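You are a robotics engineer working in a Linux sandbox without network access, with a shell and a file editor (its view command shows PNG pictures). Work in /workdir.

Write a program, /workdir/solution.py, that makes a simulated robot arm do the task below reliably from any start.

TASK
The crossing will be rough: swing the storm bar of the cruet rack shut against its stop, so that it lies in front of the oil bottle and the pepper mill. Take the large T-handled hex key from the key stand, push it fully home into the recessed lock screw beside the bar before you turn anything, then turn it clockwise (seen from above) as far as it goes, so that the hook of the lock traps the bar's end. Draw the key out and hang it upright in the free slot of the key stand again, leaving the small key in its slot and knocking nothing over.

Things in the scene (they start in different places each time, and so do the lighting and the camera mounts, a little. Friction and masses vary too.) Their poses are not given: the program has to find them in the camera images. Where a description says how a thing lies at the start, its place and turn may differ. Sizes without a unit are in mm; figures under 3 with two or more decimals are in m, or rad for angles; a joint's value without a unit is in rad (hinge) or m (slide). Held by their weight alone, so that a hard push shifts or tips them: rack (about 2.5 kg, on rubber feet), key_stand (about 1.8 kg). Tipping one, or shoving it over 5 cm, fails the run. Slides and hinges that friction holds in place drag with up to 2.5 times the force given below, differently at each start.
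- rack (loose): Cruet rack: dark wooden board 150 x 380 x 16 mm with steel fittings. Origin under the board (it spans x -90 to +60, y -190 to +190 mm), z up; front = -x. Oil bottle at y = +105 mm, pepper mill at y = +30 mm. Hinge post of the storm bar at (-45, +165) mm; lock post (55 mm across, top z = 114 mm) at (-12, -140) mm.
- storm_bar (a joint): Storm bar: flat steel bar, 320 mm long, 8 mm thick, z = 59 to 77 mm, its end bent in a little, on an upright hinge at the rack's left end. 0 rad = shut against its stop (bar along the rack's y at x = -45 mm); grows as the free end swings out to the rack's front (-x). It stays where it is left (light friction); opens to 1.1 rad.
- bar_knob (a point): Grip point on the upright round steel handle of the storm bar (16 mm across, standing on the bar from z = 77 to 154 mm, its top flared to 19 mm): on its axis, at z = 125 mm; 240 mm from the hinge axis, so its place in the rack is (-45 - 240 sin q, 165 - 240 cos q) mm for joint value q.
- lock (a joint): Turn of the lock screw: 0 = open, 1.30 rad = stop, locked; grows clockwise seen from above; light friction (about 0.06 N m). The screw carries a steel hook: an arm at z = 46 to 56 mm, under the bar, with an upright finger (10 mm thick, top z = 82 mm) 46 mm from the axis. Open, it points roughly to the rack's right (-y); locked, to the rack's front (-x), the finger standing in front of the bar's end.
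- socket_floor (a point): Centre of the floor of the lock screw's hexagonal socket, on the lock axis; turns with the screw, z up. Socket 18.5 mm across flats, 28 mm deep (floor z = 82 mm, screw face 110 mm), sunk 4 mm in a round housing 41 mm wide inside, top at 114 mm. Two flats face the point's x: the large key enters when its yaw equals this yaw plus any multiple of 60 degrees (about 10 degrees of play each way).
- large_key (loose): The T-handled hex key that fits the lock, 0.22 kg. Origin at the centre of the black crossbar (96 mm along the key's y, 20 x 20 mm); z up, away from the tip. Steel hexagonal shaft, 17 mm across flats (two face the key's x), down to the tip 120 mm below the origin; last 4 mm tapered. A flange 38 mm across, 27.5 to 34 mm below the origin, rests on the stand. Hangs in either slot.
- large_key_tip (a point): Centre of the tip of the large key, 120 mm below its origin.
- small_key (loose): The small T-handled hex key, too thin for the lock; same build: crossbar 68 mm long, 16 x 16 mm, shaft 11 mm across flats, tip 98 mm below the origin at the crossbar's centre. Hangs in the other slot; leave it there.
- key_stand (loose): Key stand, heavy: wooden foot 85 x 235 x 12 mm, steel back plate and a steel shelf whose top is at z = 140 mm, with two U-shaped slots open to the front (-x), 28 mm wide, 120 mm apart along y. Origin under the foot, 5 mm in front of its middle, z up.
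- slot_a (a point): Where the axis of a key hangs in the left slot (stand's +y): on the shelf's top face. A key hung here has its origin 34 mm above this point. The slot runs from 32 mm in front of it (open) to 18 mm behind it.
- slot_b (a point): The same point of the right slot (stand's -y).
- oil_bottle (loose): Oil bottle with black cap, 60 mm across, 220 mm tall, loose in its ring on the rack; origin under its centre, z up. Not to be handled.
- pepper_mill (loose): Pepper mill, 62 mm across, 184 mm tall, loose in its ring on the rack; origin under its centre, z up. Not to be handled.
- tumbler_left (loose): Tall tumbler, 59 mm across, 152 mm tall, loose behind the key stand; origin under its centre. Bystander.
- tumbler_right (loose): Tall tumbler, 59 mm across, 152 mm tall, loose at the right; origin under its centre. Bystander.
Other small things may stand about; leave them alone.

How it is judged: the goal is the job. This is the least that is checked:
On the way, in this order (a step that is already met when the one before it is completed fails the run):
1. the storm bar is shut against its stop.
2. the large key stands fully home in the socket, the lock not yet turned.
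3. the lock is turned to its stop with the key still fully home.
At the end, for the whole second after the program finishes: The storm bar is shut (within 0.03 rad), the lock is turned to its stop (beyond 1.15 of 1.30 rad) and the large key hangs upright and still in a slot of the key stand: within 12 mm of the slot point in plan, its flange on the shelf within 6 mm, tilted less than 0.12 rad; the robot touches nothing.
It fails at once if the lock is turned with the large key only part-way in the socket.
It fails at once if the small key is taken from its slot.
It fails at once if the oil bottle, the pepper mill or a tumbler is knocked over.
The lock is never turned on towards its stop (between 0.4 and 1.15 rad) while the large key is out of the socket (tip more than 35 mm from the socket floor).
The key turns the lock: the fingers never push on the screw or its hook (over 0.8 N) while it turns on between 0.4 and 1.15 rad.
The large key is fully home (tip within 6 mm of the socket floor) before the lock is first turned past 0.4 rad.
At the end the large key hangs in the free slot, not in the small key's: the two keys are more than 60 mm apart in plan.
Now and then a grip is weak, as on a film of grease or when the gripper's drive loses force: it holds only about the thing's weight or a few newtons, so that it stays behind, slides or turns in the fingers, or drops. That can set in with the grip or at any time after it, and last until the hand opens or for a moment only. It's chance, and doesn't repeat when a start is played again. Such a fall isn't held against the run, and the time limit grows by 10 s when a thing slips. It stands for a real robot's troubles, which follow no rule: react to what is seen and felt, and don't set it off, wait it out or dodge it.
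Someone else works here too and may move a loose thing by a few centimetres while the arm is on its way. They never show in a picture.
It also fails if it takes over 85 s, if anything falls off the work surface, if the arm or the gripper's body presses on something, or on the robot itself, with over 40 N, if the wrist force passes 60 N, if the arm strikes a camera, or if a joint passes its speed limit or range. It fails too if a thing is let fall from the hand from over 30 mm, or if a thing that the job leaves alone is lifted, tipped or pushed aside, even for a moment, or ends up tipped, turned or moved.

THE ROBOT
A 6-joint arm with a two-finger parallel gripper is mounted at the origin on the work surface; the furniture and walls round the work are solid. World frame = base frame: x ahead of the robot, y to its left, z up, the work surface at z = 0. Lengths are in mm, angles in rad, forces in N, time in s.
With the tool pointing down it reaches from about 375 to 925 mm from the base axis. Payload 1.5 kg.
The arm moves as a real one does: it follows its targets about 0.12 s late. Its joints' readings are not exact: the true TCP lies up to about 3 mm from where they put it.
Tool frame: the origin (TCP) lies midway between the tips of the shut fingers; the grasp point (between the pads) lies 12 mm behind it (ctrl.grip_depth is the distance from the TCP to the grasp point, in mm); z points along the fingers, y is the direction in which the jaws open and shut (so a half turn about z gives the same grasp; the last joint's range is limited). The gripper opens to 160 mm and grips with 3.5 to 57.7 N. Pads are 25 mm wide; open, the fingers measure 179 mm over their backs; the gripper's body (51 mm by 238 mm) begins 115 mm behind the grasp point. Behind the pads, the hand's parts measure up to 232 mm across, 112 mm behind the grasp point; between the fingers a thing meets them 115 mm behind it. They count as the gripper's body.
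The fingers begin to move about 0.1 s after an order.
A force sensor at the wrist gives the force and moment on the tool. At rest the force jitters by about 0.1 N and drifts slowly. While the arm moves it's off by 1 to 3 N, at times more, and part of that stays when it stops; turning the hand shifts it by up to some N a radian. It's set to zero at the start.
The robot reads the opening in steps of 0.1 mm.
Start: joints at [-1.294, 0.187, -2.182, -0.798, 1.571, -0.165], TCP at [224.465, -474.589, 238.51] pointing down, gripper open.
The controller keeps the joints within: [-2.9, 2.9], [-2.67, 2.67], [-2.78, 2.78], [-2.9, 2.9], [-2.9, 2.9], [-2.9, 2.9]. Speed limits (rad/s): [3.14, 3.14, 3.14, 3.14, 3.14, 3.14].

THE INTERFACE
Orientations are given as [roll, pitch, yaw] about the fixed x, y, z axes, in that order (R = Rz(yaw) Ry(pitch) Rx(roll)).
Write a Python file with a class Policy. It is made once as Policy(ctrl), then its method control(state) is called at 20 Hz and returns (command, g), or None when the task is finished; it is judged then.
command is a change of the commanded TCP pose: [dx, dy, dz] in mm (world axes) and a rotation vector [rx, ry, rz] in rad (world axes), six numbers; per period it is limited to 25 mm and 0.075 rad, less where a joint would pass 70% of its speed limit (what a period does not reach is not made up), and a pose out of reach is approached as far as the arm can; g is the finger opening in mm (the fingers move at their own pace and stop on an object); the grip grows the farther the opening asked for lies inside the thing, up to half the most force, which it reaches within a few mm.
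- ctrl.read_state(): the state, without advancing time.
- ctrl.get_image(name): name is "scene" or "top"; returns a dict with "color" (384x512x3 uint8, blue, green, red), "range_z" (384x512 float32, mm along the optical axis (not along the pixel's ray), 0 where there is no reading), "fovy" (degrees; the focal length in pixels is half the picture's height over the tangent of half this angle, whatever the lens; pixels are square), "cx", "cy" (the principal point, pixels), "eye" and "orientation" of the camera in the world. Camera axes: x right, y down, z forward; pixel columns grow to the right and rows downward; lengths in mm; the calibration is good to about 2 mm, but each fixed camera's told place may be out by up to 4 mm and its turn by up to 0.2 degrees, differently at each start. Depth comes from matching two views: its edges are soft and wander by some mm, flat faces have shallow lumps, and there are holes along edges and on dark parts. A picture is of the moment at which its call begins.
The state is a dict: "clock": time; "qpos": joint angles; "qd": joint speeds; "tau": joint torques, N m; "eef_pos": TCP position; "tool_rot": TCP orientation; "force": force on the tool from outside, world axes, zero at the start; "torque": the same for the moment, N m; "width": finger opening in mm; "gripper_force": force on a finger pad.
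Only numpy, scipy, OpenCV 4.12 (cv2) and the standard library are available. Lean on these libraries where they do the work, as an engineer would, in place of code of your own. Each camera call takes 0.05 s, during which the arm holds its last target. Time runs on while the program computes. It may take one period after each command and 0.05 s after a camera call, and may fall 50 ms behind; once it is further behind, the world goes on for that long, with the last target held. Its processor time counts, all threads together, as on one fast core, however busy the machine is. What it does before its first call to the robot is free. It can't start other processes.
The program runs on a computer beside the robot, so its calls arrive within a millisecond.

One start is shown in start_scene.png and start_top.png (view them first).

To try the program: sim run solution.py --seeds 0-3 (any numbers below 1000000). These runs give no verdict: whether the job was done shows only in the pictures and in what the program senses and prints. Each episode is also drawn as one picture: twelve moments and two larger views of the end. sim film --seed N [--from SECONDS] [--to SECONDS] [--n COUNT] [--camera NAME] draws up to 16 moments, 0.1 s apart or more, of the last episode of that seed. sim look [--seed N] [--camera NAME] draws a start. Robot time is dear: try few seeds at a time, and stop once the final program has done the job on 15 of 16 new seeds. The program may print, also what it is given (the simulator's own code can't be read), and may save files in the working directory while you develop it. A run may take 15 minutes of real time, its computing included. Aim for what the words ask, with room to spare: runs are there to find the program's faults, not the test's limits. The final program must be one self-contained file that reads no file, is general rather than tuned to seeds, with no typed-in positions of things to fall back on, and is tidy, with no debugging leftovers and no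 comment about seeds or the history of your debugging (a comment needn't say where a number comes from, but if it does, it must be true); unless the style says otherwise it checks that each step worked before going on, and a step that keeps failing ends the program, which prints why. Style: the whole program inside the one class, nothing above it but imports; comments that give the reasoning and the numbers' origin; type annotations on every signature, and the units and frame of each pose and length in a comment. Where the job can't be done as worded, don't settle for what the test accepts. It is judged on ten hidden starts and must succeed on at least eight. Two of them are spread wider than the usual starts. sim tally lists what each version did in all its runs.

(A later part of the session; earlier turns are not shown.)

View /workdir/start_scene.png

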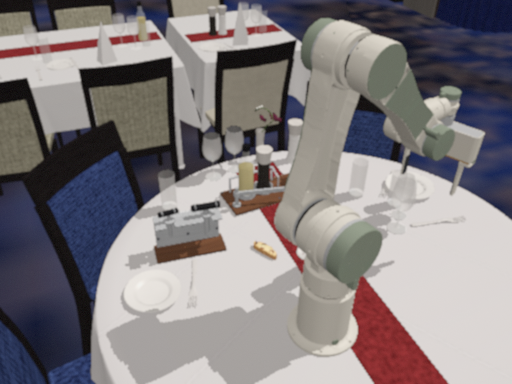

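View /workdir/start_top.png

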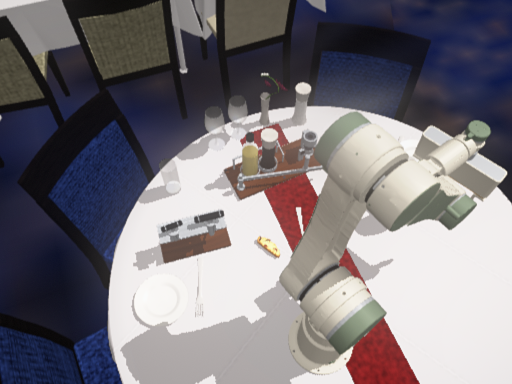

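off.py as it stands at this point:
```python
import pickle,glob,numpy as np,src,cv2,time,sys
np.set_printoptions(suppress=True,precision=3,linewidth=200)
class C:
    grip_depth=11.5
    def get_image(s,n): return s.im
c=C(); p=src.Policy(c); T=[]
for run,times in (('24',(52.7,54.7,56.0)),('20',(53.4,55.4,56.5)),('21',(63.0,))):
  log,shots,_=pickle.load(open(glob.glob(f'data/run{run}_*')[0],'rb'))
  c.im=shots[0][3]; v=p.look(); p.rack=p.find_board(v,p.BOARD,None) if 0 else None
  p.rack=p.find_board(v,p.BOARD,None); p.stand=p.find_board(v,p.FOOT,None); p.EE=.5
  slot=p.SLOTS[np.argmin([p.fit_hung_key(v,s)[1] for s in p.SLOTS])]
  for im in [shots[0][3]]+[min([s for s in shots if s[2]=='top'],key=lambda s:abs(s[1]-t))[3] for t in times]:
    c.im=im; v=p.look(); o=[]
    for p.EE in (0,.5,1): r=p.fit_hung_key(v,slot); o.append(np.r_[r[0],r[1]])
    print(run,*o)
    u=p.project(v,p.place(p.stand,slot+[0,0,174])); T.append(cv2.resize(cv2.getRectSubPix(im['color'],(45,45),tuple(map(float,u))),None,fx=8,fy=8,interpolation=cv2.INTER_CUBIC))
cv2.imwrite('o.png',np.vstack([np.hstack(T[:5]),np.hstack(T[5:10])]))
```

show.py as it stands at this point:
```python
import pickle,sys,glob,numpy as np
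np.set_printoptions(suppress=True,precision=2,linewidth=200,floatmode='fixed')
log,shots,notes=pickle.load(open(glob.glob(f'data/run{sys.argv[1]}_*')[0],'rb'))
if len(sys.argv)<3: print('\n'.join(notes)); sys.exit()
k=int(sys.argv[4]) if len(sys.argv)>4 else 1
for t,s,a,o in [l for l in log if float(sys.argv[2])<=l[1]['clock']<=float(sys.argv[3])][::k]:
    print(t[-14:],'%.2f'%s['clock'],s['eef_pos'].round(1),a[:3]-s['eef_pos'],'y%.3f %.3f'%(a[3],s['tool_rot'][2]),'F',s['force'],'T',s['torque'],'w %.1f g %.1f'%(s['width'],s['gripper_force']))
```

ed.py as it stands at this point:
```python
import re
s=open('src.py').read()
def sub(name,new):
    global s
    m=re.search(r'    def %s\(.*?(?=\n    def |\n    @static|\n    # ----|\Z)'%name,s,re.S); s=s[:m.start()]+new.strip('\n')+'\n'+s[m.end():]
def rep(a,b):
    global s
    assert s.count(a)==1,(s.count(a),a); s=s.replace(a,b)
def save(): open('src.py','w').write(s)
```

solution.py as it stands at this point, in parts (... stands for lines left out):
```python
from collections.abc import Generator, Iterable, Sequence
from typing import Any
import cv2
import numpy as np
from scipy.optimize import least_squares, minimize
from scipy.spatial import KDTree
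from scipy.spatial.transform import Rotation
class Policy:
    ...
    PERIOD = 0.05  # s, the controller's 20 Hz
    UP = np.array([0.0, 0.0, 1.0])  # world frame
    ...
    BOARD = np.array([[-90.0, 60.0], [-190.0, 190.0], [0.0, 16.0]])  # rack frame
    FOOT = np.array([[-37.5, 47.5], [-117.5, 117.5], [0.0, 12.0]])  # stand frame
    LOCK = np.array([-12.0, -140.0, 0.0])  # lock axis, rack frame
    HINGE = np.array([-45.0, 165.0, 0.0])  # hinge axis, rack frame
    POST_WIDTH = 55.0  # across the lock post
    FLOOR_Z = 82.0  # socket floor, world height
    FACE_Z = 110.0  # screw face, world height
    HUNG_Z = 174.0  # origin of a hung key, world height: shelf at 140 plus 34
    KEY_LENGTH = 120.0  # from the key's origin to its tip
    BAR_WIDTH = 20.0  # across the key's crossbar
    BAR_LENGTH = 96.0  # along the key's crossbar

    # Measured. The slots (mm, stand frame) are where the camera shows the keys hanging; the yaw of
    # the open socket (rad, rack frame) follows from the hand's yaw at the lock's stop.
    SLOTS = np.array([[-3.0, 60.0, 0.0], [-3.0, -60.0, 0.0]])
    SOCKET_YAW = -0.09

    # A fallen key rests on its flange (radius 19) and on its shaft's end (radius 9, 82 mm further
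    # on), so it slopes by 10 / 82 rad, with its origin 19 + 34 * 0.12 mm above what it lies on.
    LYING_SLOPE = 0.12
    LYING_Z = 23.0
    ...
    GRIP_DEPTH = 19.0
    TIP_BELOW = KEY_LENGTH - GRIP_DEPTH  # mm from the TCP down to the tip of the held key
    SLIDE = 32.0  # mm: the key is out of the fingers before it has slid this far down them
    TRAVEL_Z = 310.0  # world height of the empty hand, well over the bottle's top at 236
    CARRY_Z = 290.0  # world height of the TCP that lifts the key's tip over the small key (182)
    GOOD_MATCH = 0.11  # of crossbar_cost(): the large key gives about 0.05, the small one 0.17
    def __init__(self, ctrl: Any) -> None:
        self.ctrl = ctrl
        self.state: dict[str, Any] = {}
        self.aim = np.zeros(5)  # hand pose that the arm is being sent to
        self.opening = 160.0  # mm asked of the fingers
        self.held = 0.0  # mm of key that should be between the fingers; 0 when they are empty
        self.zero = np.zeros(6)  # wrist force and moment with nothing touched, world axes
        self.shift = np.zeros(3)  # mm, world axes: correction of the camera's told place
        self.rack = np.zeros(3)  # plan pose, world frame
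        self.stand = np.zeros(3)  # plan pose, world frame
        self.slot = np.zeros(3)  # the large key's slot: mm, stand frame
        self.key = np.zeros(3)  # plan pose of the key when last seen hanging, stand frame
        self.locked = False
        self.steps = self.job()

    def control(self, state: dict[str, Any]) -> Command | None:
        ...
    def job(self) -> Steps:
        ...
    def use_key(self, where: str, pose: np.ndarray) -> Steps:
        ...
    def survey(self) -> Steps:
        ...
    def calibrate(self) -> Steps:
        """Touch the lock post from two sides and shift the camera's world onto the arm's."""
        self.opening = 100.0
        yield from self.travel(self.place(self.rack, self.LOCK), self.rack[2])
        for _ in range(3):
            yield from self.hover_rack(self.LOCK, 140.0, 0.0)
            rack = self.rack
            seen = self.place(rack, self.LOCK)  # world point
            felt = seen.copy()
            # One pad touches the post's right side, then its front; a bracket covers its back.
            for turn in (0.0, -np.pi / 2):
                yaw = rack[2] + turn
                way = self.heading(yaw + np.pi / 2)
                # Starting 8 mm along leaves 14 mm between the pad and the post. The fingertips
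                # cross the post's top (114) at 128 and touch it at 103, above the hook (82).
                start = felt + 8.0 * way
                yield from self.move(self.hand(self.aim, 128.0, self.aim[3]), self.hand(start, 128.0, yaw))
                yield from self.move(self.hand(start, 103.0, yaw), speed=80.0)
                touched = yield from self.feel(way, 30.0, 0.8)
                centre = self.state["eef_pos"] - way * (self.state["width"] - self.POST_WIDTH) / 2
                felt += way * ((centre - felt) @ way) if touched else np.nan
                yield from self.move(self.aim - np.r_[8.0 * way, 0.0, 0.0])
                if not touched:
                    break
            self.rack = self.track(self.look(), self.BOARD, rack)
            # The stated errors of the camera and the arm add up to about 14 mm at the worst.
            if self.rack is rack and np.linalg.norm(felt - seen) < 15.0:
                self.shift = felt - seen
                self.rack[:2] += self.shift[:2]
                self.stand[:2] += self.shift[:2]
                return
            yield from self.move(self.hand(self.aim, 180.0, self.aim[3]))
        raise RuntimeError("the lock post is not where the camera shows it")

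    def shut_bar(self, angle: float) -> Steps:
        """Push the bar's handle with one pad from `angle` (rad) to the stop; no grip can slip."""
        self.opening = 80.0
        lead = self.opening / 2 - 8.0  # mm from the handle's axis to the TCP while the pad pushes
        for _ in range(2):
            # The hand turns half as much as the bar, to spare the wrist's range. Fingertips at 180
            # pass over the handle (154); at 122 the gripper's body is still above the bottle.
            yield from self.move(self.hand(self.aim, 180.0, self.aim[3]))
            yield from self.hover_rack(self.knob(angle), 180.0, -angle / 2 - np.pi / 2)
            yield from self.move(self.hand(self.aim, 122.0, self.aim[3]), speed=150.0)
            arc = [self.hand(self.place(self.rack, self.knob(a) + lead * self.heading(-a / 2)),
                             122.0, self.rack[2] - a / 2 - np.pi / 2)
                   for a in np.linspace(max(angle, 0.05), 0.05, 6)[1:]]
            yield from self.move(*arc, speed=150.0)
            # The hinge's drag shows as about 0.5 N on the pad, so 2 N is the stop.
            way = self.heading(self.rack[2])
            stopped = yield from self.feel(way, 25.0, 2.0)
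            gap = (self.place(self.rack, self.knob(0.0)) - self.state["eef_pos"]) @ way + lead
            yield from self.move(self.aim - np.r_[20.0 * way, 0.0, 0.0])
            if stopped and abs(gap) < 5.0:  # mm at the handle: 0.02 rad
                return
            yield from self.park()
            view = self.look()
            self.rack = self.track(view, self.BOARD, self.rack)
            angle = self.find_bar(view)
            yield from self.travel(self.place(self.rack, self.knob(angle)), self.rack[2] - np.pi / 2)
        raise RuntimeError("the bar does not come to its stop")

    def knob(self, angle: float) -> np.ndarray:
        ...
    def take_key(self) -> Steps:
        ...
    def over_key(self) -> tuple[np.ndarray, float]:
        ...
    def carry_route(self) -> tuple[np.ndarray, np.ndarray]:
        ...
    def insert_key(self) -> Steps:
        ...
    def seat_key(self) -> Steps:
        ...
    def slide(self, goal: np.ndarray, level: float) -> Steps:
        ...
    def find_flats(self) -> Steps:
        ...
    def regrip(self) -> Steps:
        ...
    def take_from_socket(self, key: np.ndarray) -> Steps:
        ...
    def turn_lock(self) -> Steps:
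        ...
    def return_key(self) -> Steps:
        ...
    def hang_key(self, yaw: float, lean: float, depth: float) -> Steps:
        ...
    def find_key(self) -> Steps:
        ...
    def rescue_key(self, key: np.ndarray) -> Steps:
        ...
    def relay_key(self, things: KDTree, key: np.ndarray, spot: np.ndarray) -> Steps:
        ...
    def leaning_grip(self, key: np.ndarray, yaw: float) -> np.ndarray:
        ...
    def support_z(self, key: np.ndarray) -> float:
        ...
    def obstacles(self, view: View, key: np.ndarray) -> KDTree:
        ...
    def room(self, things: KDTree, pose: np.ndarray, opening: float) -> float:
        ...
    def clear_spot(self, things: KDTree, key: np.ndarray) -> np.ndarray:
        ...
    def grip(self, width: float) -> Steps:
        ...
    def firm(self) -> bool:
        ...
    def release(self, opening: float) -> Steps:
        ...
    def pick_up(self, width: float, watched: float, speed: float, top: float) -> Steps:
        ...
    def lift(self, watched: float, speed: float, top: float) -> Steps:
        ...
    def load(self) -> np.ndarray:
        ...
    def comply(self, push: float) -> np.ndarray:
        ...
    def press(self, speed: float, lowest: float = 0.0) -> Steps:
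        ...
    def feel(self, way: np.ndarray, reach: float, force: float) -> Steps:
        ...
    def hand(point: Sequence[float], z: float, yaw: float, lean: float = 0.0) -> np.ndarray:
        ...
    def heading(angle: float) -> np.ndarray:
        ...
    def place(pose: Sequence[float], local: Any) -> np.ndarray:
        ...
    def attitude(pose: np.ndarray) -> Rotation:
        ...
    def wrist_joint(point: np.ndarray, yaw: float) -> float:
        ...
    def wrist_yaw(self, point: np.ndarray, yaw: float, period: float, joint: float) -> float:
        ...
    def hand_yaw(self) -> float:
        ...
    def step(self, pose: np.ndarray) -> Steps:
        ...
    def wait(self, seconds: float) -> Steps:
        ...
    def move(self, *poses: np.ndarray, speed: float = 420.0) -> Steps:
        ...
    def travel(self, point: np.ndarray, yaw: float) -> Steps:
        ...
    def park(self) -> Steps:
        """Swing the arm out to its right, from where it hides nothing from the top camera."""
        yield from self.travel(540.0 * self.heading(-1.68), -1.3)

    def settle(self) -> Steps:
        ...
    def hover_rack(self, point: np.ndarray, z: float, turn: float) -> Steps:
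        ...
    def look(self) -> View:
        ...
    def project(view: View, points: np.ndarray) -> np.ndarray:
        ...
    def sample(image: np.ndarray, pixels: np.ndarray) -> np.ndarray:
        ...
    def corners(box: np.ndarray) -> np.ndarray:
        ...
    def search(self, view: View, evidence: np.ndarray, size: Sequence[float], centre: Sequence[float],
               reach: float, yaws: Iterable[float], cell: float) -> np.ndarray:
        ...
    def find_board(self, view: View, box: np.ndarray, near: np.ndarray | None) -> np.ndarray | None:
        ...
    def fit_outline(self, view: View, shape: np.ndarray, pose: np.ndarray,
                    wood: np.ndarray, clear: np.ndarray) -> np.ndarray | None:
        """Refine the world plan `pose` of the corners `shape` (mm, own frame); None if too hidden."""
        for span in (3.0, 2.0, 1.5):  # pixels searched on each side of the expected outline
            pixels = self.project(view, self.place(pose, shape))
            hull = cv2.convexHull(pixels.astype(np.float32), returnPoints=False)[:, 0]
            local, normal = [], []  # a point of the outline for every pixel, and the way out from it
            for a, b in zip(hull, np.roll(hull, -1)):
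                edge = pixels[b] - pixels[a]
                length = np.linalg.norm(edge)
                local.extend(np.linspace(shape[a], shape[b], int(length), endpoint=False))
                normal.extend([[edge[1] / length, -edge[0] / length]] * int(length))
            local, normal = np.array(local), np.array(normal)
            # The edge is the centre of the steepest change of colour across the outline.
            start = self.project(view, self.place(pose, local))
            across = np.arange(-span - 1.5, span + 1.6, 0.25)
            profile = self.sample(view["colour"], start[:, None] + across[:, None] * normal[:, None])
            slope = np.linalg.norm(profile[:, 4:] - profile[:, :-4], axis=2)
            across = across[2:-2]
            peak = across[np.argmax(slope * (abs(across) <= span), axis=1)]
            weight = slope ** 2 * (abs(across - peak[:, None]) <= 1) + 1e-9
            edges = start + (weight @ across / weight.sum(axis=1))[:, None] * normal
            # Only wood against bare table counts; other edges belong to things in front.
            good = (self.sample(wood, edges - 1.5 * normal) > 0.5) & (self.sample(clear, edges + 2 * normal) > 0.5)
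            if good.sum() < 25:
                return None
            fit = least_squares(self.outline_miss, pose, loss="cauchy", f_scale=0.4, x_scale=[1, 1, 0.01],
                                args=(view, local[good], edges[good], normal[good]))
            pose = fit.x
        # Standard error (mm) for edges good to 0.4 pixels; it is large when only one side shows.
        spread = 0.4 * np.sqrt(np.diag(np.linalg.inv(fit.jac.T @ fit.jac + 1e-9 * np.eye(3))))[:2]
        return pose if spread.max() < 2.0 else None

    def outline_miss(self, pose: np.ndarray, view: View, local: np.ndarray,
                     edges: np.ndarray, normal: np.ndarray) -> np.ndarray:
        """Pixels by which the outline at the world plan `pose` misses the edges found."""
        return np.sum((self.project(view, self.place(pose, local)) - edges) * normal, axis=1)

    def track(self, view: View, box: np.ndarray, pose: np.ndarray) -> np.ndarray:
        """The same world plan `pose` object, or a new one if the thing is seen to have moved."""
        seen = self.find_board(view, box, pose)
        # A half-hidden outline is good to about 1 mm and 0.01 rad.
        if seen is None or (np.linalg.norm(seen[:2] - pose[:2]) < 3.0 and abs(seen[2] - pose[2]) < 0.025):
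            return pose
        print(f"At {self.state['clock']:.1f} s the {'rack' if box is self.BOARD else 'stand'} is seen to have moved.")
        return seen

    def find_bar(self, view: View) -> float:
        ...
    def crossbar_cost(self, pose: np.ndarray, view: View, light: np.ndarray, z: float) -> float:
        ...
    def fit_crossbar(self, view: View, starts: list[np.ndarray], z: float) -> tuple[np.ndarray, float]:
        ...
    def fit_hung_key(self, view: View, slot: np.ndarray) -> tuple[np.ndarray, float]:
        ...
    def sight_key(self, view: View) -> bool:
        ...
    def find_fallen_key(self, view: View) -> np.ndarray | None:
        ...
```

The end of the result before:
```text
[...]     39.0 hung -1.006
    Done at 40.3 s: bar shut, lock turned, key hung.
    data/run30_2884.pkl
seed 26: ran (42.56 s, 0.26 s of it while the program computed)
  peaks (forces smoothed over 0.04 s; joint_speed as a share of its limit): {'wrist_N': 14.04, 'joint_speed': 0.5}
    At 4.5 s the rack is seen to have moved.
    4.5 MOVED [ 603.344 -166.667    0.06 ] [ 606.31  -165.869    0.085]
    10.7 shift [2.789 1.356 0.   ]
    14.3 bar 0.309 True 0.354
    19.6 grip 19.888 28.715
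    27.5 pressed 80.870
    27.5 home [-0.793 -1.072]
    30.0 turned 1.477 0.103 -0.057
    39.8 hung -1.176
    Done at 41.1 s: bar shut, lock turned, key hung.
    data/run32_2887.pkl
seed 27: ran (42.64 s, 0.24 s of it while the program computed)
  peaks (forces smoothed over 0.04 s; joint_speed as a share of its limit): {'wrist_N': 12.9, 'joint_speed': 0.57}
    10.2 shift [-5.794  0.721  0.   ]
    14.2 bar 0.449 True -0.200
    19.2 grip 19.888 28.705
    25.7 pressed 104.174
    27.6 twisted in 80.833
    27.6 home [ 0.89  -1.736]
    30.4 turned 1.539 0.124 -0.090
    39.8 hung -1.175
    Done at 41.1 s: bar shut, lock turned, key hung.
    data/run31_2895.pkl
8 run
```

```bash
cd /workdir; cat > off.py <<'E'
import pickle,glob,numpy as np,src,cv2
np.set_printoptions(suppress=True,precision=3,linewidth=200)
for r in [12,13,14,15,25,26,27,28,29,30,31,32]:
    log,shots,notes=pickle.load(open(glob.glob(f'data/run{r}_*')[0],'rb'))
    y0=[a[3] for t,s,a,o in log if t.endswith('insert_key/settle')][0]
    L=[(s['tool_rot'][2],s['torque'][2]) for t,s,a,o in log if t.endswith('turn_lock')]
    y=y0-np.unwrap([l[0] for l in L]); T=np.array([l[1] for l in L]); d=np.median(T[15:30])
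    print(r,'engage %.2f stop %.2f'%(y[np.argmax(T>.55*d)],y.max()),'peak %.2f drag %.2f'%(T.max(),d))
class C:
    def get_image(s,n): return s.im
c=C(); p=src.Policy(c); p.note=print; T=[]
for r in (27,32):
    log,shots,notes=pickle.load(open(glob.glob(f'data/run{r}_*')[0],'rb'))
    print('\n'.join(n for n in notes if 'outline' in n or 'FIT' in n or 'survey' in n))
    for s in (shots[0],shots[2]):
        c.im=s[3]; v=p.look(); hue,sat,val=cv2.split(cv2.cvtColor(v['colour']/255,cv2.COLOR_BGR2HSV)); h=v['points'][...,2]
        w=(hue>8)&(hue<36)&(sat>np.maximum(.35*val,.1))&(h>-25)&(h<45); cl=~w&(h<35)
        e=np.dstack([cl*120,w*255,w*255]).astype('uint8')
        T.append(cv2.resize(np.hstack([s[3]['color'][70:290,100:380],e[70:290,100:380]]),None,fx=1.7,fy=1.7))
cv2.imwrite('o.png',np.vstack([np.hstack(T[:2]),np.hstack(T[2:])]))
E
python3 off.py; python3 show.py 25 24.3 26.2 2
```

View /workdir/o.png

```text
12 engage 0.19 stop 1.48 peak 0.17 drag 0.08
13 engage 0.19 stop 1.50 peak 0.24 drag 0.11
14 engage 0.19 stop 1.50 peak 0.22 drag 0.11
15 engage 0.15 stop 1.50 peak 0.23 drag 0.15
25 engage 0.20 stop 1.52 peak 0.26 drag 0.13
26 engage 0.27 stop 1.50 peak 0.22 drag 0.14
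27 engage 0.23 stop 1.51 peak 0.21 drag 0.10
28 engage 0.23 stop 1.51 peak 0.21 drag 0.14
29 engage 0.23 stop 1.51 peak 0.24 drag 0.16
30 engage 0.23 stop 1.53 peak 0.25 drag 0.16
31 engage 0.16 stop 1.52 peak 0.22 drag 0.12
32 engage 0.23 stop 1.49 peak 0.22 drag 0.09
1.2 outline [700.866 -61.658  -0.16 ] 125 0.149 [0.297 0.297]
1.2 outline [550.145 253.99    0.12 ] 54 0.102 [0.376 0.339]
1.2 survey [700.866 -61.658  -0.16 ] [550.145 253.99    0.12 ] [0.152 0.061]
1.2 NOFIT
4.8 outline [702.136 -61.873  -0.15 ] 71 0.237 [0.805 0.44 ]
10.0 outline [701.633 -61.795  -0.156] 74 0.198 [0.755 0.433]
11.2 outline [696.486 -65.429  -0.14 ] 69 0.177 [0.653 0.453]
15.7 outline [543.48  250.706   0.116] 65 0.115 [0.35  0.312]
17.0 outline [543.564 250.772   0.114] 80 0.118 [0.311 0.306]
17.7 outline [543.569 250.554   0.115] 59 0.099 [0.314 0.423]
21.9 outline [695.724 -65.206  -0.143] 78 0.176 [0.513 0.428]
30.1 NOFIT
32.0 outline [543.34  250.641   0.116] 71 0.118 [0.364 0.29 ]
38.6 outline [543.456 250.66    0.116] 57 0.121 [0.541 0.305]
1.2 outline [ 603.344 -166.667    0.06 ] 126 0.302 [0.495 0.406]
1.2 outline [550.745 271.562  -0.149] 104 0.138 [0.237 0.324]
1.2 survey [ 603.344 -166.667    0.06 ] [550.745 271.562  -0.149] [0.036 0.138]
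1.2 outline [550.745 271.563  -0.149] 104 0.137 [0.238 0.327]
4.5 outline [ 606.31  -165.869    0.085] 88 0.122 [0.462 0.312]
4.8 outline [ 606.31  -165.852    0.085] 88 0.125 [0.487 0.314]
10.7 outline [ 606.614 -165.786    0.085] 96 0.138 [0.354 0.309]
11.8 outline [ 608.702 -164.634    0.082] 81 0.102 [0.685 0.331]
16.7 outline [553.338 272.68   -0.151] 93 0.120 [0.237 0.348]
18.0 outline [552.591 272.376  -0.157] 63 0.159 [0.464 0.382]
18.7 outline [552.755 272.372  -0.156] 61 0.100 [0.446 0.369]
23.6 outline [ 608.694 -164.696    0.082] 79 0.104 [0.702 0.331]
31.9 outline [553.54  272.945  -0.149] 102 0.126 [0.238 0.328]
34.5 outline [553.319 272.457  -0.151] 80 0.111 [0.255 0.375]
41.1 outline [553.399 272.951  -0.151] 105 0.125 [0.232 0.313]
seat_key/press 24.31 [ 592.30 -273.10  224.60] [ 0.42  0.06 -2.84] y-0.602 -0.602 F [-0.28 -0.03 -2.78] T [0.00 0.01 0.00] w 19.9 g 28.7
seat_key/press 24.41 [ 592.30 -273.10  222.10] [ 0.41  0.07 -2.86] y-0.602 -0.602 F [-0.28  0.25 -2.65] T [ 0.01  0.03 -0.02] w 19.9 g 28.7
seat_key/press 24.51 [ 592.30 -273.10  219.60] [ 0.41  0.06 -2.86] y-0.602 -0.602 F [-0.67  0.36 -2.58] T [ 0.01 -0.00  0.00] w 19.9 g 28.7
seat_key/press 24.61 [ 592.30 -273.10  217.10] [ 0.41  0.07 -2.86] y-0.602 -0.602 F [-0.41  0.15 -2.27] T [0.00 0.03 0.00] w 19.9 g 28.7
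seat_key/press 24.71 [ 592.30 -273.10  214.60] [ 0.41  0.07 -2.86] y-0.602 -0.602 F [-0.35 -0.34 -2.43] T [-0.00  0.01  0.01] w 19.9 g 28.7
seat_key/press 24.81 [ 592.30 -273.10  212.10] [ 0.41  0.07 -2.86] y-0.602 -0.602 F [-0.77 -0.12 -2.47] T [ 0.01  0.01 -0.01] w 19.9 g 28.7
seat_key/press 24.91 [ 592.30 -273.10  209.60] [ 0.41  0.08 -2.87] y-0.602 -0.602 F [-0.40  0.17 -2.30] T [ 0.03  0.08 -0.00] w 19.9 g 28.6
seat_key/press 25.01 [ 591.90 -273.50  207.10] [ 0.62  0.44 -2.86] y-0.602 -0.603 F [-2.09 -0.66 -1.02] T [-0.07  0.56 -0.01] w 19.9 g 28.6
seat_key/press 25.11 [ 592.40 -274.20  205.70] [-0.44  1.22 -1.54] y-0.602 -0.603 F [-3.70  0.25  4.54] T [0.18 1.20 0.02] w 19.9 g 28.6
seat_key/press 25.21 [ 593.10 -274.40  205.40] [-1.78  1.56 -0.94] y-0.602 -0.603 F [-3.93  1.00  8.04] T [0.35 1.24 0.00] w 19.9 g 28.7
seat_key/press 25.31 [ 592.90 -274.40  205.30] [-2.21  1.75 -0.41] y-0.602 -0.603 F [-3.67  0.97  8.70] T [0.38 1.15 0.01] w 19.9 g 28.7
seat_key/press 25.41 [ 592.30 -274.10  205.40] [-2.05  1.55 -0.19] y-0.602 -0.603 F [-2.96  0.28  6.52] T [ 0.19  0.80 -0.01] w 19.9 g 28.7
key/find_flats 25.51 [ 591.70 -273.80  205.50] [-1.66  1.25 -0.19] y-0.572 -0.603 F [-1.88 -0.12  5.01] T [ 0.04  0.48 -0.00] w 19.9 g 28.7
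key/find_flats 25.61 [ 591.30 -273.70  205.50] [-1.31  1.12 -0.26] y-0.512 -0.591 F [-1.22 -0.54  4.01] T [-0.09  0.25 -0.03] w 19.9 g 28.7
key/find_flats 25.71 [ 589.40 -272.80  203.20] [0.57 0.07 0.54] y-0.512 -0.546 F [ 0.21 -1.86 -3.68] T [-0.62 -0.30 -0.02] w 19.9 g 28.7
key/find_flats 25.81 [ 589.80 -273.10  203.70] [ 0.35  0.09 -1.49] y-0.512 -0.520 F [-0.07 -1.71 -1.48] T [-0.51 -0.12 -0.00] w 19.9 g 28.7
key/find_flats 25.91 [ 589.70 -273.20  202.20] [ 0.50 -0.04 -1.49] y-0.512 -0.514 F [ 0.06 -1.86 -1.79] T [-0.51 -0.19 -0.01] w 19.9 g 28.7
key/find_flats 26.01 [ 589.70 -273.30  200.50] [ 0.64 -0.24 -1.24] y-0.512 -0.513 F [ 0.39 -1.73 -2.17] T [-0.47 -0.23 -0.01] w 19.9 g 28.7
key/find_flats 26.11 [ 589.70 -273.40  198.90] [ 0.64 -0.36 -1.14] y-0.512 -0.513 F [-0.05 -1.62 -2.16] T [-0.43 -0.19 -0.01] w 19.9 g 28.7
```

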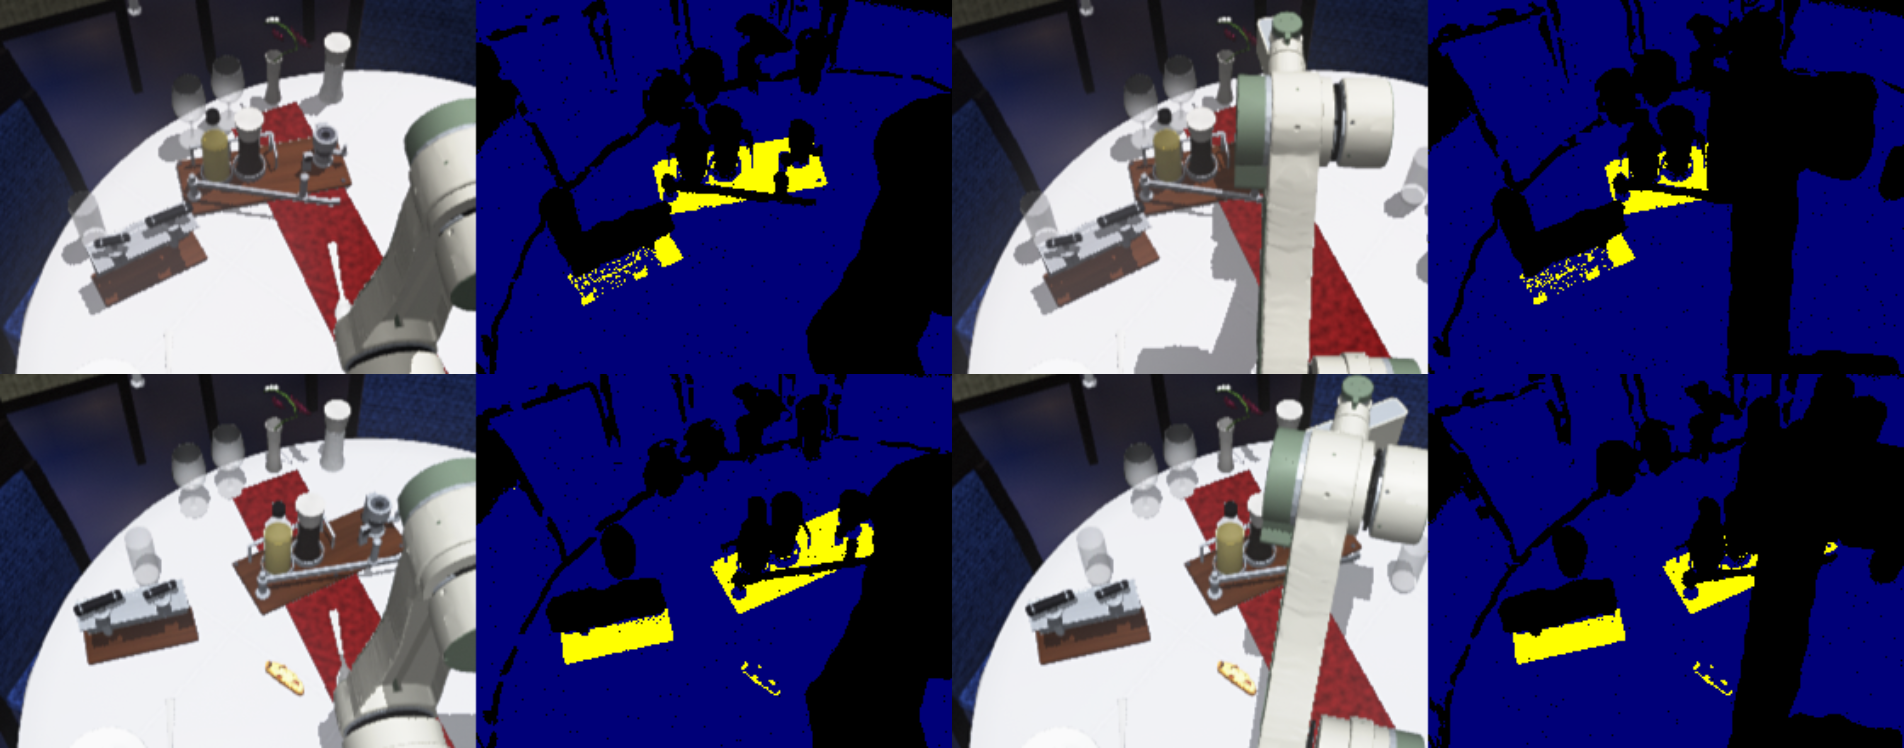

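```bash
cd /workdir; for s in $(seq 61 130); do sim look --seed $s --camera top >/dev/null; done; python3 - <<'E'
import cv2,numpy as np,pickle,glob
def wood(c):
    b,g,r=cv2.split(cv2.GaussianBlur(c.astype('f'),(0,0),.5))
    w=r-b
    return (w>np.interp(r,[100,130,200],[4,20,60]))&(g-b>.13*w-3)&(g-b<.6*w+3)
c=pickle.load(open(glob.glob('data/run27_*')[0],'rb'))[1][0][3]['color']; print(c[228:240,165], c[225,190])
R=[]
for i in range(1,131):
    im=cv2.imread(f'pics/look_{i}.png'); v=im[120:270,120:330].max(2); m=wood(im)[130:290,110:340]
    R.append((np.percentile(v,1.5),m.sum(),i))
ids=[r[2] for r in sorted(R)[::-1][:6]]+[r[2] for r in sorted(R,key=lambda r:-r[1])[:6]]+[r[2] for r in sorted(R,key=lambda r:r[1])[:2]]+[21]
print(ids)
T=[]
for i in ids:
    im=cv2.imread(f'pics/look_{i}.png')[110:290,100:350]
    T.append(cv2.resize(np.hstack([im,cv2.cvtColor(wood(im).astype('uint8')*255,8)]),None,fx=1.3,fy=1.3))
cv2.imwrite('o.png',np.vstack([np.hstack(T[i:i+3]) for i in range(0,15,3)]))
E
cat > off.py <<'E'
import pickle,glob,numpy as np,src,cv2
from scipy.optimize import least_squares
np.set_printoptions(suppress=True,precision=3,linewidth=200)
class C:
    def get_image(s,n): return s.im
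class P(src.Policy):
    def outline_miss(s,pose,*a): s.a=a; return super().outline_miss(pose,*a)
c=C(); p=P(c); T=[]
for f in sorted(glob.glob('data/run*')):
    log,shots,notes=pickle.load(open(f,'rb')); c.im=shots[0][3]; v=p.look(); r=p.find_board(v,p.BOARD,None); a=p.a
    fit=least_squares(lambda x:src.Policy.outline_miss(p,x[:3],*a)+x[3],np.r_[r,0],loss='cauchy',f_scale=.4,x_scale=[1,1,.01,.3])
    print(f[5:10],r,fit.x[:3]-r,fit.x[3].round(2),np.median(abs(fit.fun)).round(2))
E
python3 off.py
```

View /workdir/o.png

```text
[[86 82 82]
 [74 72 75]
 [64 64 74]
 [64 65 79]
 [65 66 79]
 [66 66 80]
 [66 68 81]
 [67 70 85]
 [68 71 88]
 [67 69 85]
 [68 70 85]
 [69 70 84]] [66 69 84]
[90, 58, 70, 34, 72, 25, 99, 34, 48, 100, 101, 17, 115, 89, 21]
run10 [629.799 -76.536  -0.165] [-1.37   1.163  0.002] -0.39 0.18
run11 [704.911 -66.328  -0.047] [-0.994  0.678  0.004] -0.31 0.15
run12 [ 604.713 -138.212   -0.172] [-2.435  2.71   0.001] -0.72 0.11
run13 [694.024 -84.617  -0.091] [-1.848  2.011  0.005] -0.59 0.16
run14 [ 644.342 -147.961   -0.11 ] [-2.125  1.55   0.002] -0.57 0.15
run15 [704.911 -66.328  -0.047] [-0.994  0.678  0.004] -0.31 0.15
run16 [589.152 -75.124   0.111] [-1.643  2.181  0.01 ] -0.63 0.15
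run17 [627.634 -26.571   0.116] [-1.581  1.522  0.002] -0.49 0.15
run18 [617.627 -96.616  -0.145] [-2.513  1.943  0.003] -0.68 0.18
run19 [613.792 -84.547  -0.189] [-2.208  2.109  0.004] -0.65 0.19
run20 [613.792 -84.547  -0.189] [-2.208  2.109  0.004] -0.65 0.19
run21 [ 633.469 -131.458    0.136] [-1.979  1.459  0.01 ] -0.66 0.21
run22 [ 634.792 -108.149   -0.183] [-1.769  1.4    0.003] -0.52 0.17
run23 [645.038   8.575  -0.056] [-0.85   1.174  0.004] -0.31 0.19
run24 [ 621.093 -110.629   -0.132] [-2.148  1.578  0.001] -0.57 0.17
run25 [ 606.868 -139.879    0.011] [-2.848  1.748  0.   ] -0.68 0.16
run26 [ 555.578 -116.228    0.057] [-2.211  1.795  0.003] -0.62 0.14
run27 [700.914 -61.683  -0.16 ] [-0.742  0.307  0.004] -0.18 0.24
run28 [654.702 -55.208  -0.157] [-1.314  0.965  0.004] -0.4 0.18
run29 [ 571.03  -114.879    0.002] [-2.031  2.24   0.001] -0.64 0.12
run30 [ 620.426 -157.583   -0.05 ] [-2.976  2.356 -0.   ] -0.73 0.12
run31 [667.774 -41.092  -0.061] [-0.997  0.354  0.004] -0.3 0.17
run32 [ 603.295 -166.662    0.059] [-0.727  3.446  0.022] -0.78 0.1
run5_ [ 670.333 -137.56    -0.199] [-2.264  2.165  0.002] -0.62 0.17
run6_ [610.415 -77.346   0.179] [-2.115  2.067  0.002] -0.64 0.15
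run7_ [ 670.333 -137.56    -0.199] [-2.264  2.165  0.002] -0.62 0.17
run8_ [610.415 -77.346   0.179] [-2.115  2.067  0.002] -0.64 0.15
run9_ [625.818 -89.072   0.033] [-1.398  1.566  0.005] -0.49 0.15
```

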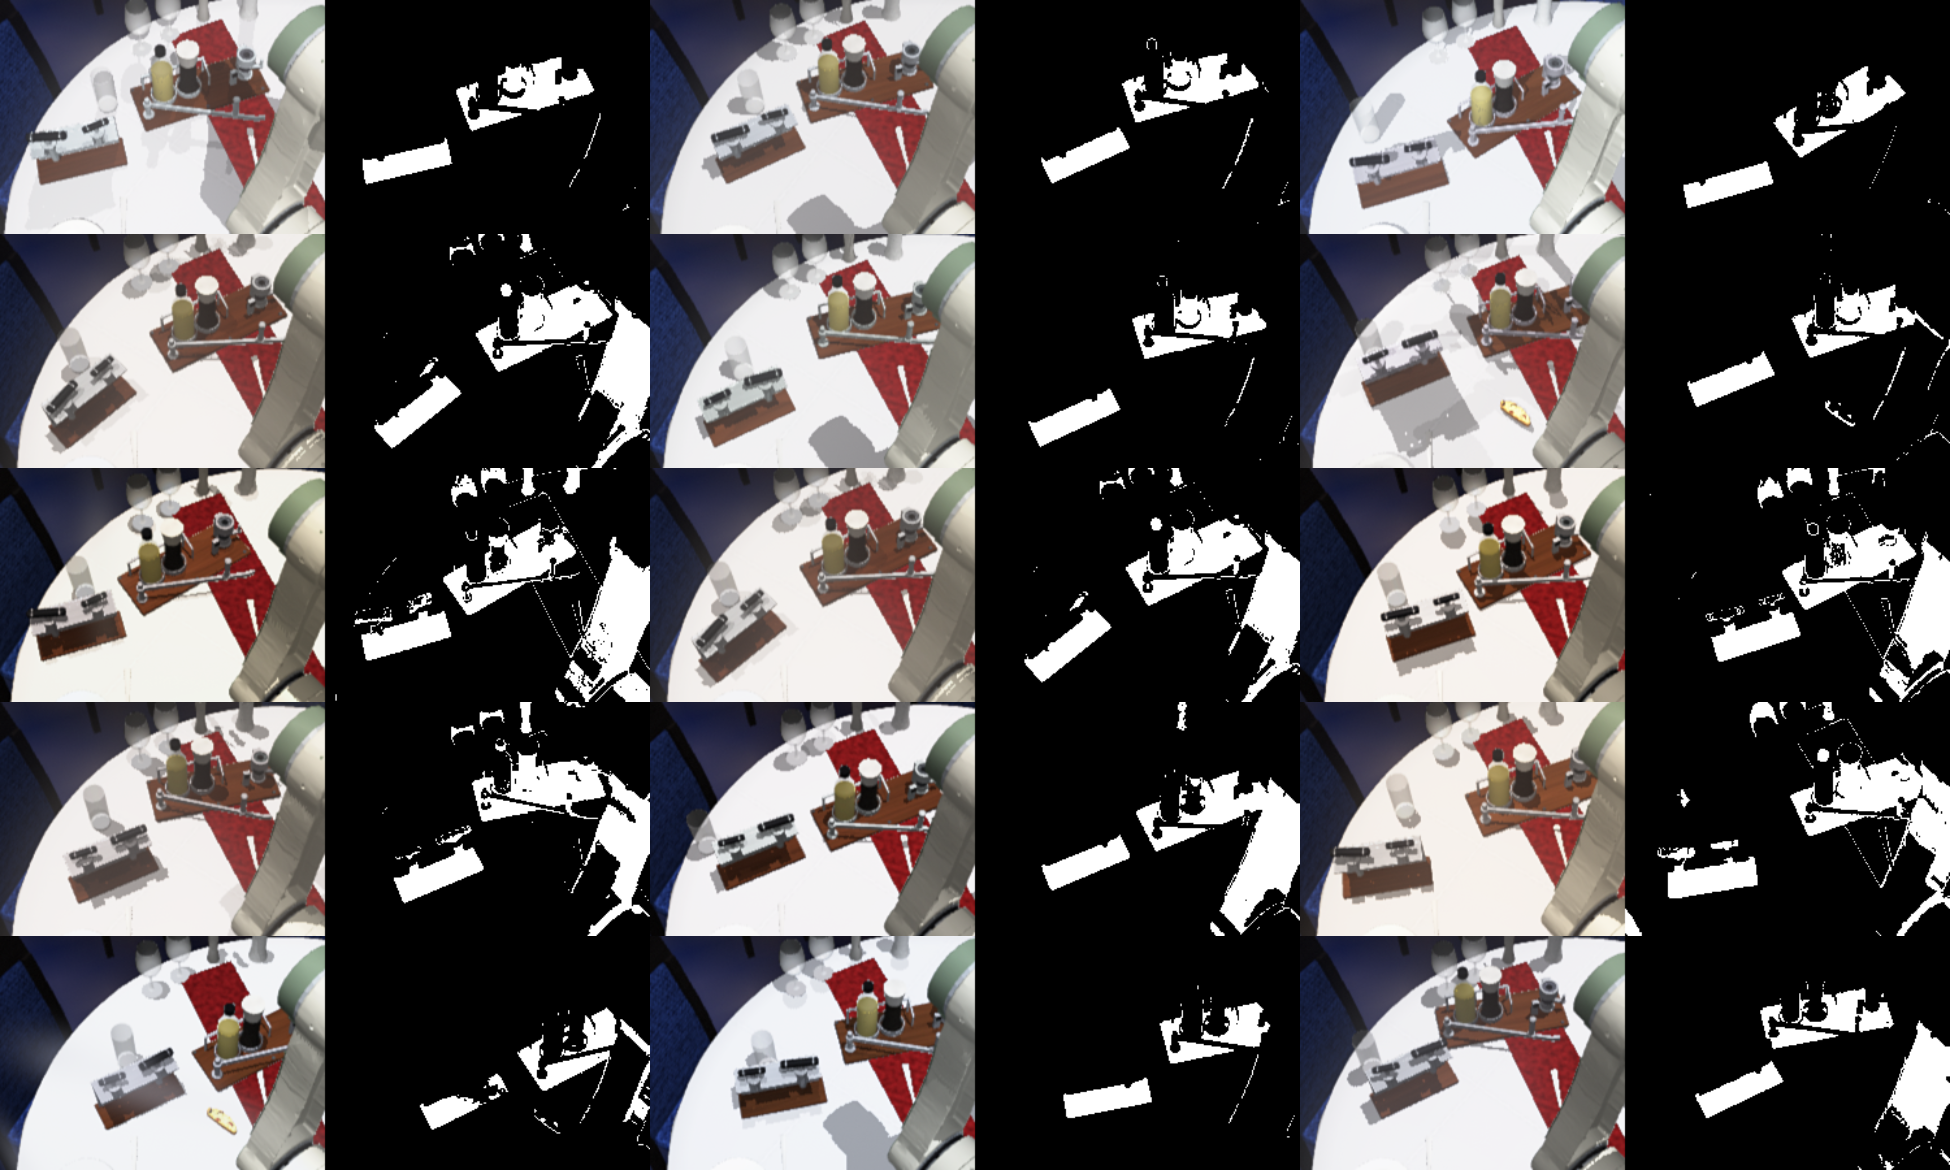

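```bash
cd /workdir; python3 - <<'E'
from ed import *
import ed,re
m=re.search(r"        hue, saturation, value = .*?evidence = wood.astype\(np.float32\) - clear\n",ed.s,re.S)
ed.s=ed.s[:m.start()]+'''        blue, green, red = cv2.split(cv2.GaussianBlur(view["colour"], (0, 0), 0.5))
        height = view["points"][..., 2]
        # Glare adds grey, so the tests are on differences. In wood, green lies about a third of the
        # way from blue to red; in the red runner it is level with blue. Shaded wood is barely
        # warm, and bright pixels have to be warmer, as they may be warm-lit cloth.
        warmth = red - blue
        wood = ((warmth > np.interp(red, [100, 130, 200], [4, 20, 60])) & (abs(green - blue - 0.36 * warmth) < 0.23 * warmth + 3)
                & (height > -25) & (height < 45))
        clear = ~wood & (height < 35)
        doubtful = (red < 125) & (abs(warmth) < 20)  # dark and grey: a shadow, or wood under glare
        evidence = wood.astype(np.float32) - (clear & ~doubtful)
'''+ed.s[m.end():]
rep('''            fit = least_squares(self.outline_miss, pose, loss="cauchy", f_scale=0.4, x_scale=[1, 1, 0.01],
                                args=(view, local[good], edges[good], normal[good]))
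            pose = fit.x
''','''            # The first fit sees the rack from all sides, so it can also measure the bleed.
            fit = least_squares(self.outline_miss, pose if self.bleed is not None else np.r_[pose, 0.5], loss="cauchy",
                                f_scale=0.4, x_scale="jac", args=(view, local[good], edges[good], normal[good]))
            pose = fit.x[:3]
        if self.bleed is None:
            self.bleed = float(np.clip(fit.x[3], 0.0, 1.0))
''')
rep("1e-9 * np.eye(3)","1e-9 * np.eye(len(fit.x))")
rep('''        """Pixels by which the outline at the world plan `pose` misses the edges found."""
        return np.sum((self.project(view, self.place(pose, local)) - edges) * normal, axis=1)
''','''        """Pixels by which the outline at the world plan `pose` misses the edges found.

        A fourth number in `pose` stands in for the bleed.
        """
        bleed = pose[3] if len(pose) > 3 else self.bleed
        return np.sum((self.project(view, self.place(pose, local)) - edges) * normal, axis=1) - bleed
''')
rep('''        self.rack = np.zeros(3)''','''        self.bleed: float | None = None  # pixels by which the bright cloth eats into dark wood
        self.rack = np.zeros(3)''')
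rep('''        # A half-hidden outline is good to about 1 mm and 0.01 rad.
''','''        # A half-hidden outline may be out by 2 mm and 0.02 rad.
''')
rep("< 3.0 and abs(seen[2] - pose[2]) < 0.025","< 4.0 and abs(seen[2] - pose[2]) < 0.035")
rep("540.0 * self.heading(-1.68), -1.3)","540.0 * self.heading(-1.9), -1.5)")
rep('''                centre = self.state["eef_pos"] - way * (self.state["width"] - self.POST_WIDTH) / 2
''','''                # The touch reads about 0.8 mm too far, measured against where the key sits in the socket.
                centre = self.state["eef_pos"] - way * ((self.state["width"] - self.POST_WIDTH) / 2 + 0.8)
''')
save()
E
cat > off.py <<'E'
import pickle,glob,numpy as np,src,cv2
np.set_printoptions(suppress=True,precision=3,linewidth=200)
class C:
    def get_image(s,n): return s.im
c=C(); K=[]
for f in sorted(glob.glob('data/run*')):
    log,shots,notes=pickle.load(open(f,'rb')); c.im=shots[0][3]; p=src.Policy(c); v=p.look(); p.rack=p.find_board(v,p.BOARD,None); p.stand=p.find_board(v,p.FOOT,None)
    k=min([p.fit_hung_key(v,s) for s in p.SLOTS],key=lambda x:x[1]); K.append([k[0][0],abs(k[0][1]),k[0][1]-60*np.sign(k[0][1])])
    D=[]
    for t,cl,n,im in shots[1:]:
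        if n!='top': continue
        c.im=im; v=p.look()
        if 'hover_rack' in t or 'calibrate' in t: r=p.find_board(v,p.BOARD,p.rack); D.append(np.full(3,99) if r is None else r-p.rack)
        elif 'take_key' in t or 'hang' in t: r=p.find_board(v,p.FOOT,p.stand); D.append(np.full(3,99) if r is None else r-p.stand)
    print(f[5:10],'%.2f'%p.bleed,k[0],'%.3f'%k[1],np.abs(D).max(0))
print(np.mean(K,0),np.std(K,0))
# colour-only stress test on the start pictures, with a typical camera and a flat fake depth
base=shots[0][3]; R=[]
for i in range(1,131):
    p=src.Policy(c); c.im=dict(base,color=cv2.imread(f'pics/look_{i}.png')); v=p.look(); v['points'][...,2]=0; p.bleed=.5; p.rack=np.array([650,-150,0.])
    best=None
    for near in ([500,250,0.],[500,350,0.1]):
        p.stand=p.find_board(v,p.FOOT,np.array(near))
        if p.stand is not None:
            k=sorted(p.fit_hung_key(v,s)[1] for s in p.SLOTS)
            if best is None or k[0]<best[0]: best=k
    R.append((*(best or (9,9)),i))
R=np.array(R); print(R[np.argsort(-R[:,0])][:12]); print(R[np.argsort(R[:,1]-R[:,0])][:6])
E
python3 off.py
```

```text
run10 0.47 [  2.121 -59.759  -0.173] 0.036 [0.217 0.431 0.003]
run11 0.31 [-1.398 60.357 -0.026] 0.037 [0.825 0.344 0.004]
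run12 0.73 [ -0.835 -59.51    0.059] 0.040 [0.355 0.556 0.003]
run13 0.59 [-2.634 59.848 -0.206] 0.046 [0.757 0.483 0.005]
run14 0.56 [-1.687 58.862  0.268] 0.062 [1.081 1.57  0.008]
run15 0.31 [-1.398 60.357 -0.026] 0.037 [0.503 0.317 0.003]
run16 0.62 [ -1.52  -60.925   0.083] 0.040 [0.524 0.321 0.008]
run17 0.51 [ -1.079 -60.811   0.137] 0.043 [1.428 0.414 0.01 ]
run18 0.69 [-1.227 58.55   0.213] 0.026 [1.424 0.791 0.009]
run19 0.72 [ 0.    60.008  0.014] 0.063 [0.311 0.682 0.005]
run20 0.72 [ 0.    60.008  0.014] 0.063 [0.311 0.618 0.005]
run21 0.68 [ -1.811 -60.407  -0.082] 0.030 [1.57  0.736 0.01 ]
run22 0.51 [-1.063 58.796  0.243] 0.040 [1.269 0.369 0.008]
run23 0.26 [ -2.193 -59.564  -0.09 ] 0.050 [0.514 0.271 0.004]
run24 0.56 [-1.735 58.821 -0.157] 0.038 [0.633 1.745 0.004]
run25 0.69 [ -0.731 -59.731  -0.176] 0.021 [1.68  7.418 0.004]
run26 0.64 [ -1.507 -61.975   0.238] 0.034 [0.287 0.193 0.002]
run27 0.24 [ -1.893 -62.377  -0.055] 0.062 [3.306 0.627 0.019]
run28 0.42 [-0.619 60.013  0.109] 0.033 [0.955 0.752 0.009]
run29 0.64 [ -0.798 -60.516  -0.157] 0.064 [0.904 0.616 0.007]
run30 0.75 [ -0.156 -60.678  -0.037] 0.039 [0.708 0.348 0.005]
run31 0.29 [-2.082 60.454 -0.032] 0.039 [0.676 0.412 0.005]
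run32 0.82 [-1.503 61.032  0.187] 0.036 [0.72  3.568 0.009]
run5_ 0.61 [-1.482 59.515 -0.045] 0.030 [1.349 0.388 0.009]
run6_ 0.67 [ -0.427 -60.818  -0.117] 0.037 [1.826 0.432 0.011]
run7_ 0.61 [-1.482 59.515 -0.045] 0.030 [1.223 0.381 0.008]
run8_ 0.67 [ -0.427 -60.818  -0.117] 0.037 [1.843 0.444 0.011]
run9_ 0.55 [-1.322 60.375 -0.092] 0.048 [0.695 0.1   0.004]
[-1.103 60.157 -0.406] [0.897 0.878 0.794]
Traceback (most recent call last):
  File "/workdir/off.py", line 23, in <module>
    p.stand=p.find_board(v,p.FOOT,np.array(near))
            ~~~~~~~~~~~~^^^^^^^^^^^^^^^^^^^^^^^^^
  File "/workdir/src.py", line 887, in find_board
    return self.fit_outline(view, self.corners(box), pose, wood, clear)
           ~~~~~~~~~~~~~~~~^^^^^^^^^^^^^^^^^^^^^^^^^^^^^^^^^^^^^^^^^^^^
  File "/workdir/src.py", line 905, in fit_outline
    profile = self.sample(view["colour"], start[:, None] + across[:, None] * normal[:, None])
  File "/workdir/src.py", line 834, in sample
    values = cv2.remap(np.asarray(image, np.float32), grid, None, cv2.INTER_LINEAR)
cv2.error: OpenCV(4.12.0) /io/opencv/modules/imgproc/src/imgwarp.cpp:1713: error: (-215:Assertion failed) dst.cols < SHRT_MAX && dst.rows < SHRT_MAX && src.cols < SHRT_MAX && src.rows < SHRT_MAX in function 'remap'
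```

```bash
cd /workdir; wc -l src.py; python3 - <<'E'
from ed import *
rep('''            pose = fit.x[:3]
''','''            if np.linalg.norm(fit.x[:2] - pose[:2]) > 25.0:  # far beyond the span: the fit has run off
                return None
            pose = fit.x[:3]
''')
rep("[[-3.0, 60.0, 0.0], [-3.0, -60.0, 0.0]]","[[-1.0, 60.0, 0.0], [-1.0, -60.0, 0.0]]")
save()
E
cat > off2.py <<'E'
import pickle,glob,numpy as np,src,cv2
np.set_printoptions(suppress=True,precision=3,linewidth=200)
class C:
    def get_image(s,n): return s.im
class P(src.Policy):
    def outline_miss(s,pose,*a): s.a=a; return super().outline_miss(pose,*a)
c=C(); T=[]
for r in (25,32,27):
    log,shots,notes=pickle.load(open(glob.glob(f'data/run{r}_*')[0],'rb')); c.im=shots[0][3]; p=P(c); v=p.look(); p.rack=p.find_board(v,p.BOARD,None); p.stand=p.find_board(v,p.FOOT,None); p.note=lambda *a:setattr(p,'n',a)
    for t,cl,n,im in shots[1:]:
        if n!='top' or t=='final': continue
        c.im=im; v=p.look(); box,ref=(p.BOARD,p.rack) if 'hover_rack' in t or 'calibrate' in t else (p.FOOT,p.stand)
        q=p.find_board(v,box,ref)
        if q is not None and np.abs(q-ref).max()>2.5:
            print(r,t,q-ref,p.n); x=cv2.resize(im['color'],None,fx=6,fy=6,interpolation=cv2.INTER_CUBIC)
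            for e in p.a[2]: cv2.circle(x,tuple(((e+.5)*6).astype(int)),1,(0,255,0),-1)
            u=(p.project(v,p.place(ref,[0,0,0]))*6).astype(int); T.append(x[u[1]-250:u[1]+250,u[0]-350:u[0]+250])
cv2.imwrite('o.png',np.hstack(T[:3]))
E
python3 off2.py; python3 off.py | tail -19
```

View /workdir/o.png

```text
1029 src.py
25 use_key/take_key/move [-1.68   7.418 -0.001] ('outline', array([525.352, 236.937,   0.186]), np.int64(76), np.float64(0.10421363997697963), array([0.26 , 0.782]))
32 use_key/take_key/travel/move [ 0.27   3.059 -0.003] ('outline', array([547.574, 273.888,  -0.153]), np.int64(91), np.float64(0.12920631884681355), array([0.241, 0.406]))
32 use_key/take_key/settle [-0.52   3.568 -0.009] ('outline', array([546.783, 274.398,  -0.158]), np.int64(62), np.float64(0.15449136957643816), array([0.461, 0.382]))
32 use_key/take_key/move [-0.101  3.489 -0.007] ('outline', array([547.203, 274.319,  -0.156]), np.int64(58), np.float64(0.10658678951008832), array([0.421, 0.378]))
32 use_key/return_key/hang_key/move [ 0.317  3.289 -0.003] ('outline', array([547.62 , 274.118,  -0.152]), np.int64(80), np.float64(0.1194186756475713), array([0.255, 0.376]))
27 shut_bar/hover_rack/move [3.306 0.013 0.019] ('outline', array([702.874, -61.233,  -0.135]), np.int64(73), np.float64(0.19184745717197277), array([0.67 , 0.467]))
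27 use_key/insert_key/hover_rack/move [2.517 0.229 0.014] ('outline', array([702.085, -61.017,  -0.141]), np.int64(84), np.float64(0.18181888042369324), array([0.457, 0.431]))
[-1.093 60.138 -0.397] [0.9   0.864 0.779]
[[  0.113   0.196 125.   ]
 [  0.103   0.183 129.   ]
 [  0.099   0.162  99.   ]
 [  0.091   0.151  17.   ]
 [  0.073   0.194  68.   ]
 [  0.072   0.201  31.   ]
 [  0.07    0.155  59.   ]
 [  0.066   0.16   78.   ]
 [  0.063   0.154  21.   ]
 [  0.062   0.154   7.   ]
 [  0.061   0.14   18.   ]
 [  0.06    0.138  69.   ]]
[[  0.091   0.151  17.   ]
 [  0.099   0.162  99.   ]
 [  0.06    0.138  69.   ]
 [  0.061   0.14   18.   ]
 [  0.103   0.183 129.   ]
 [  0.113   0.196 125.   ]]
```

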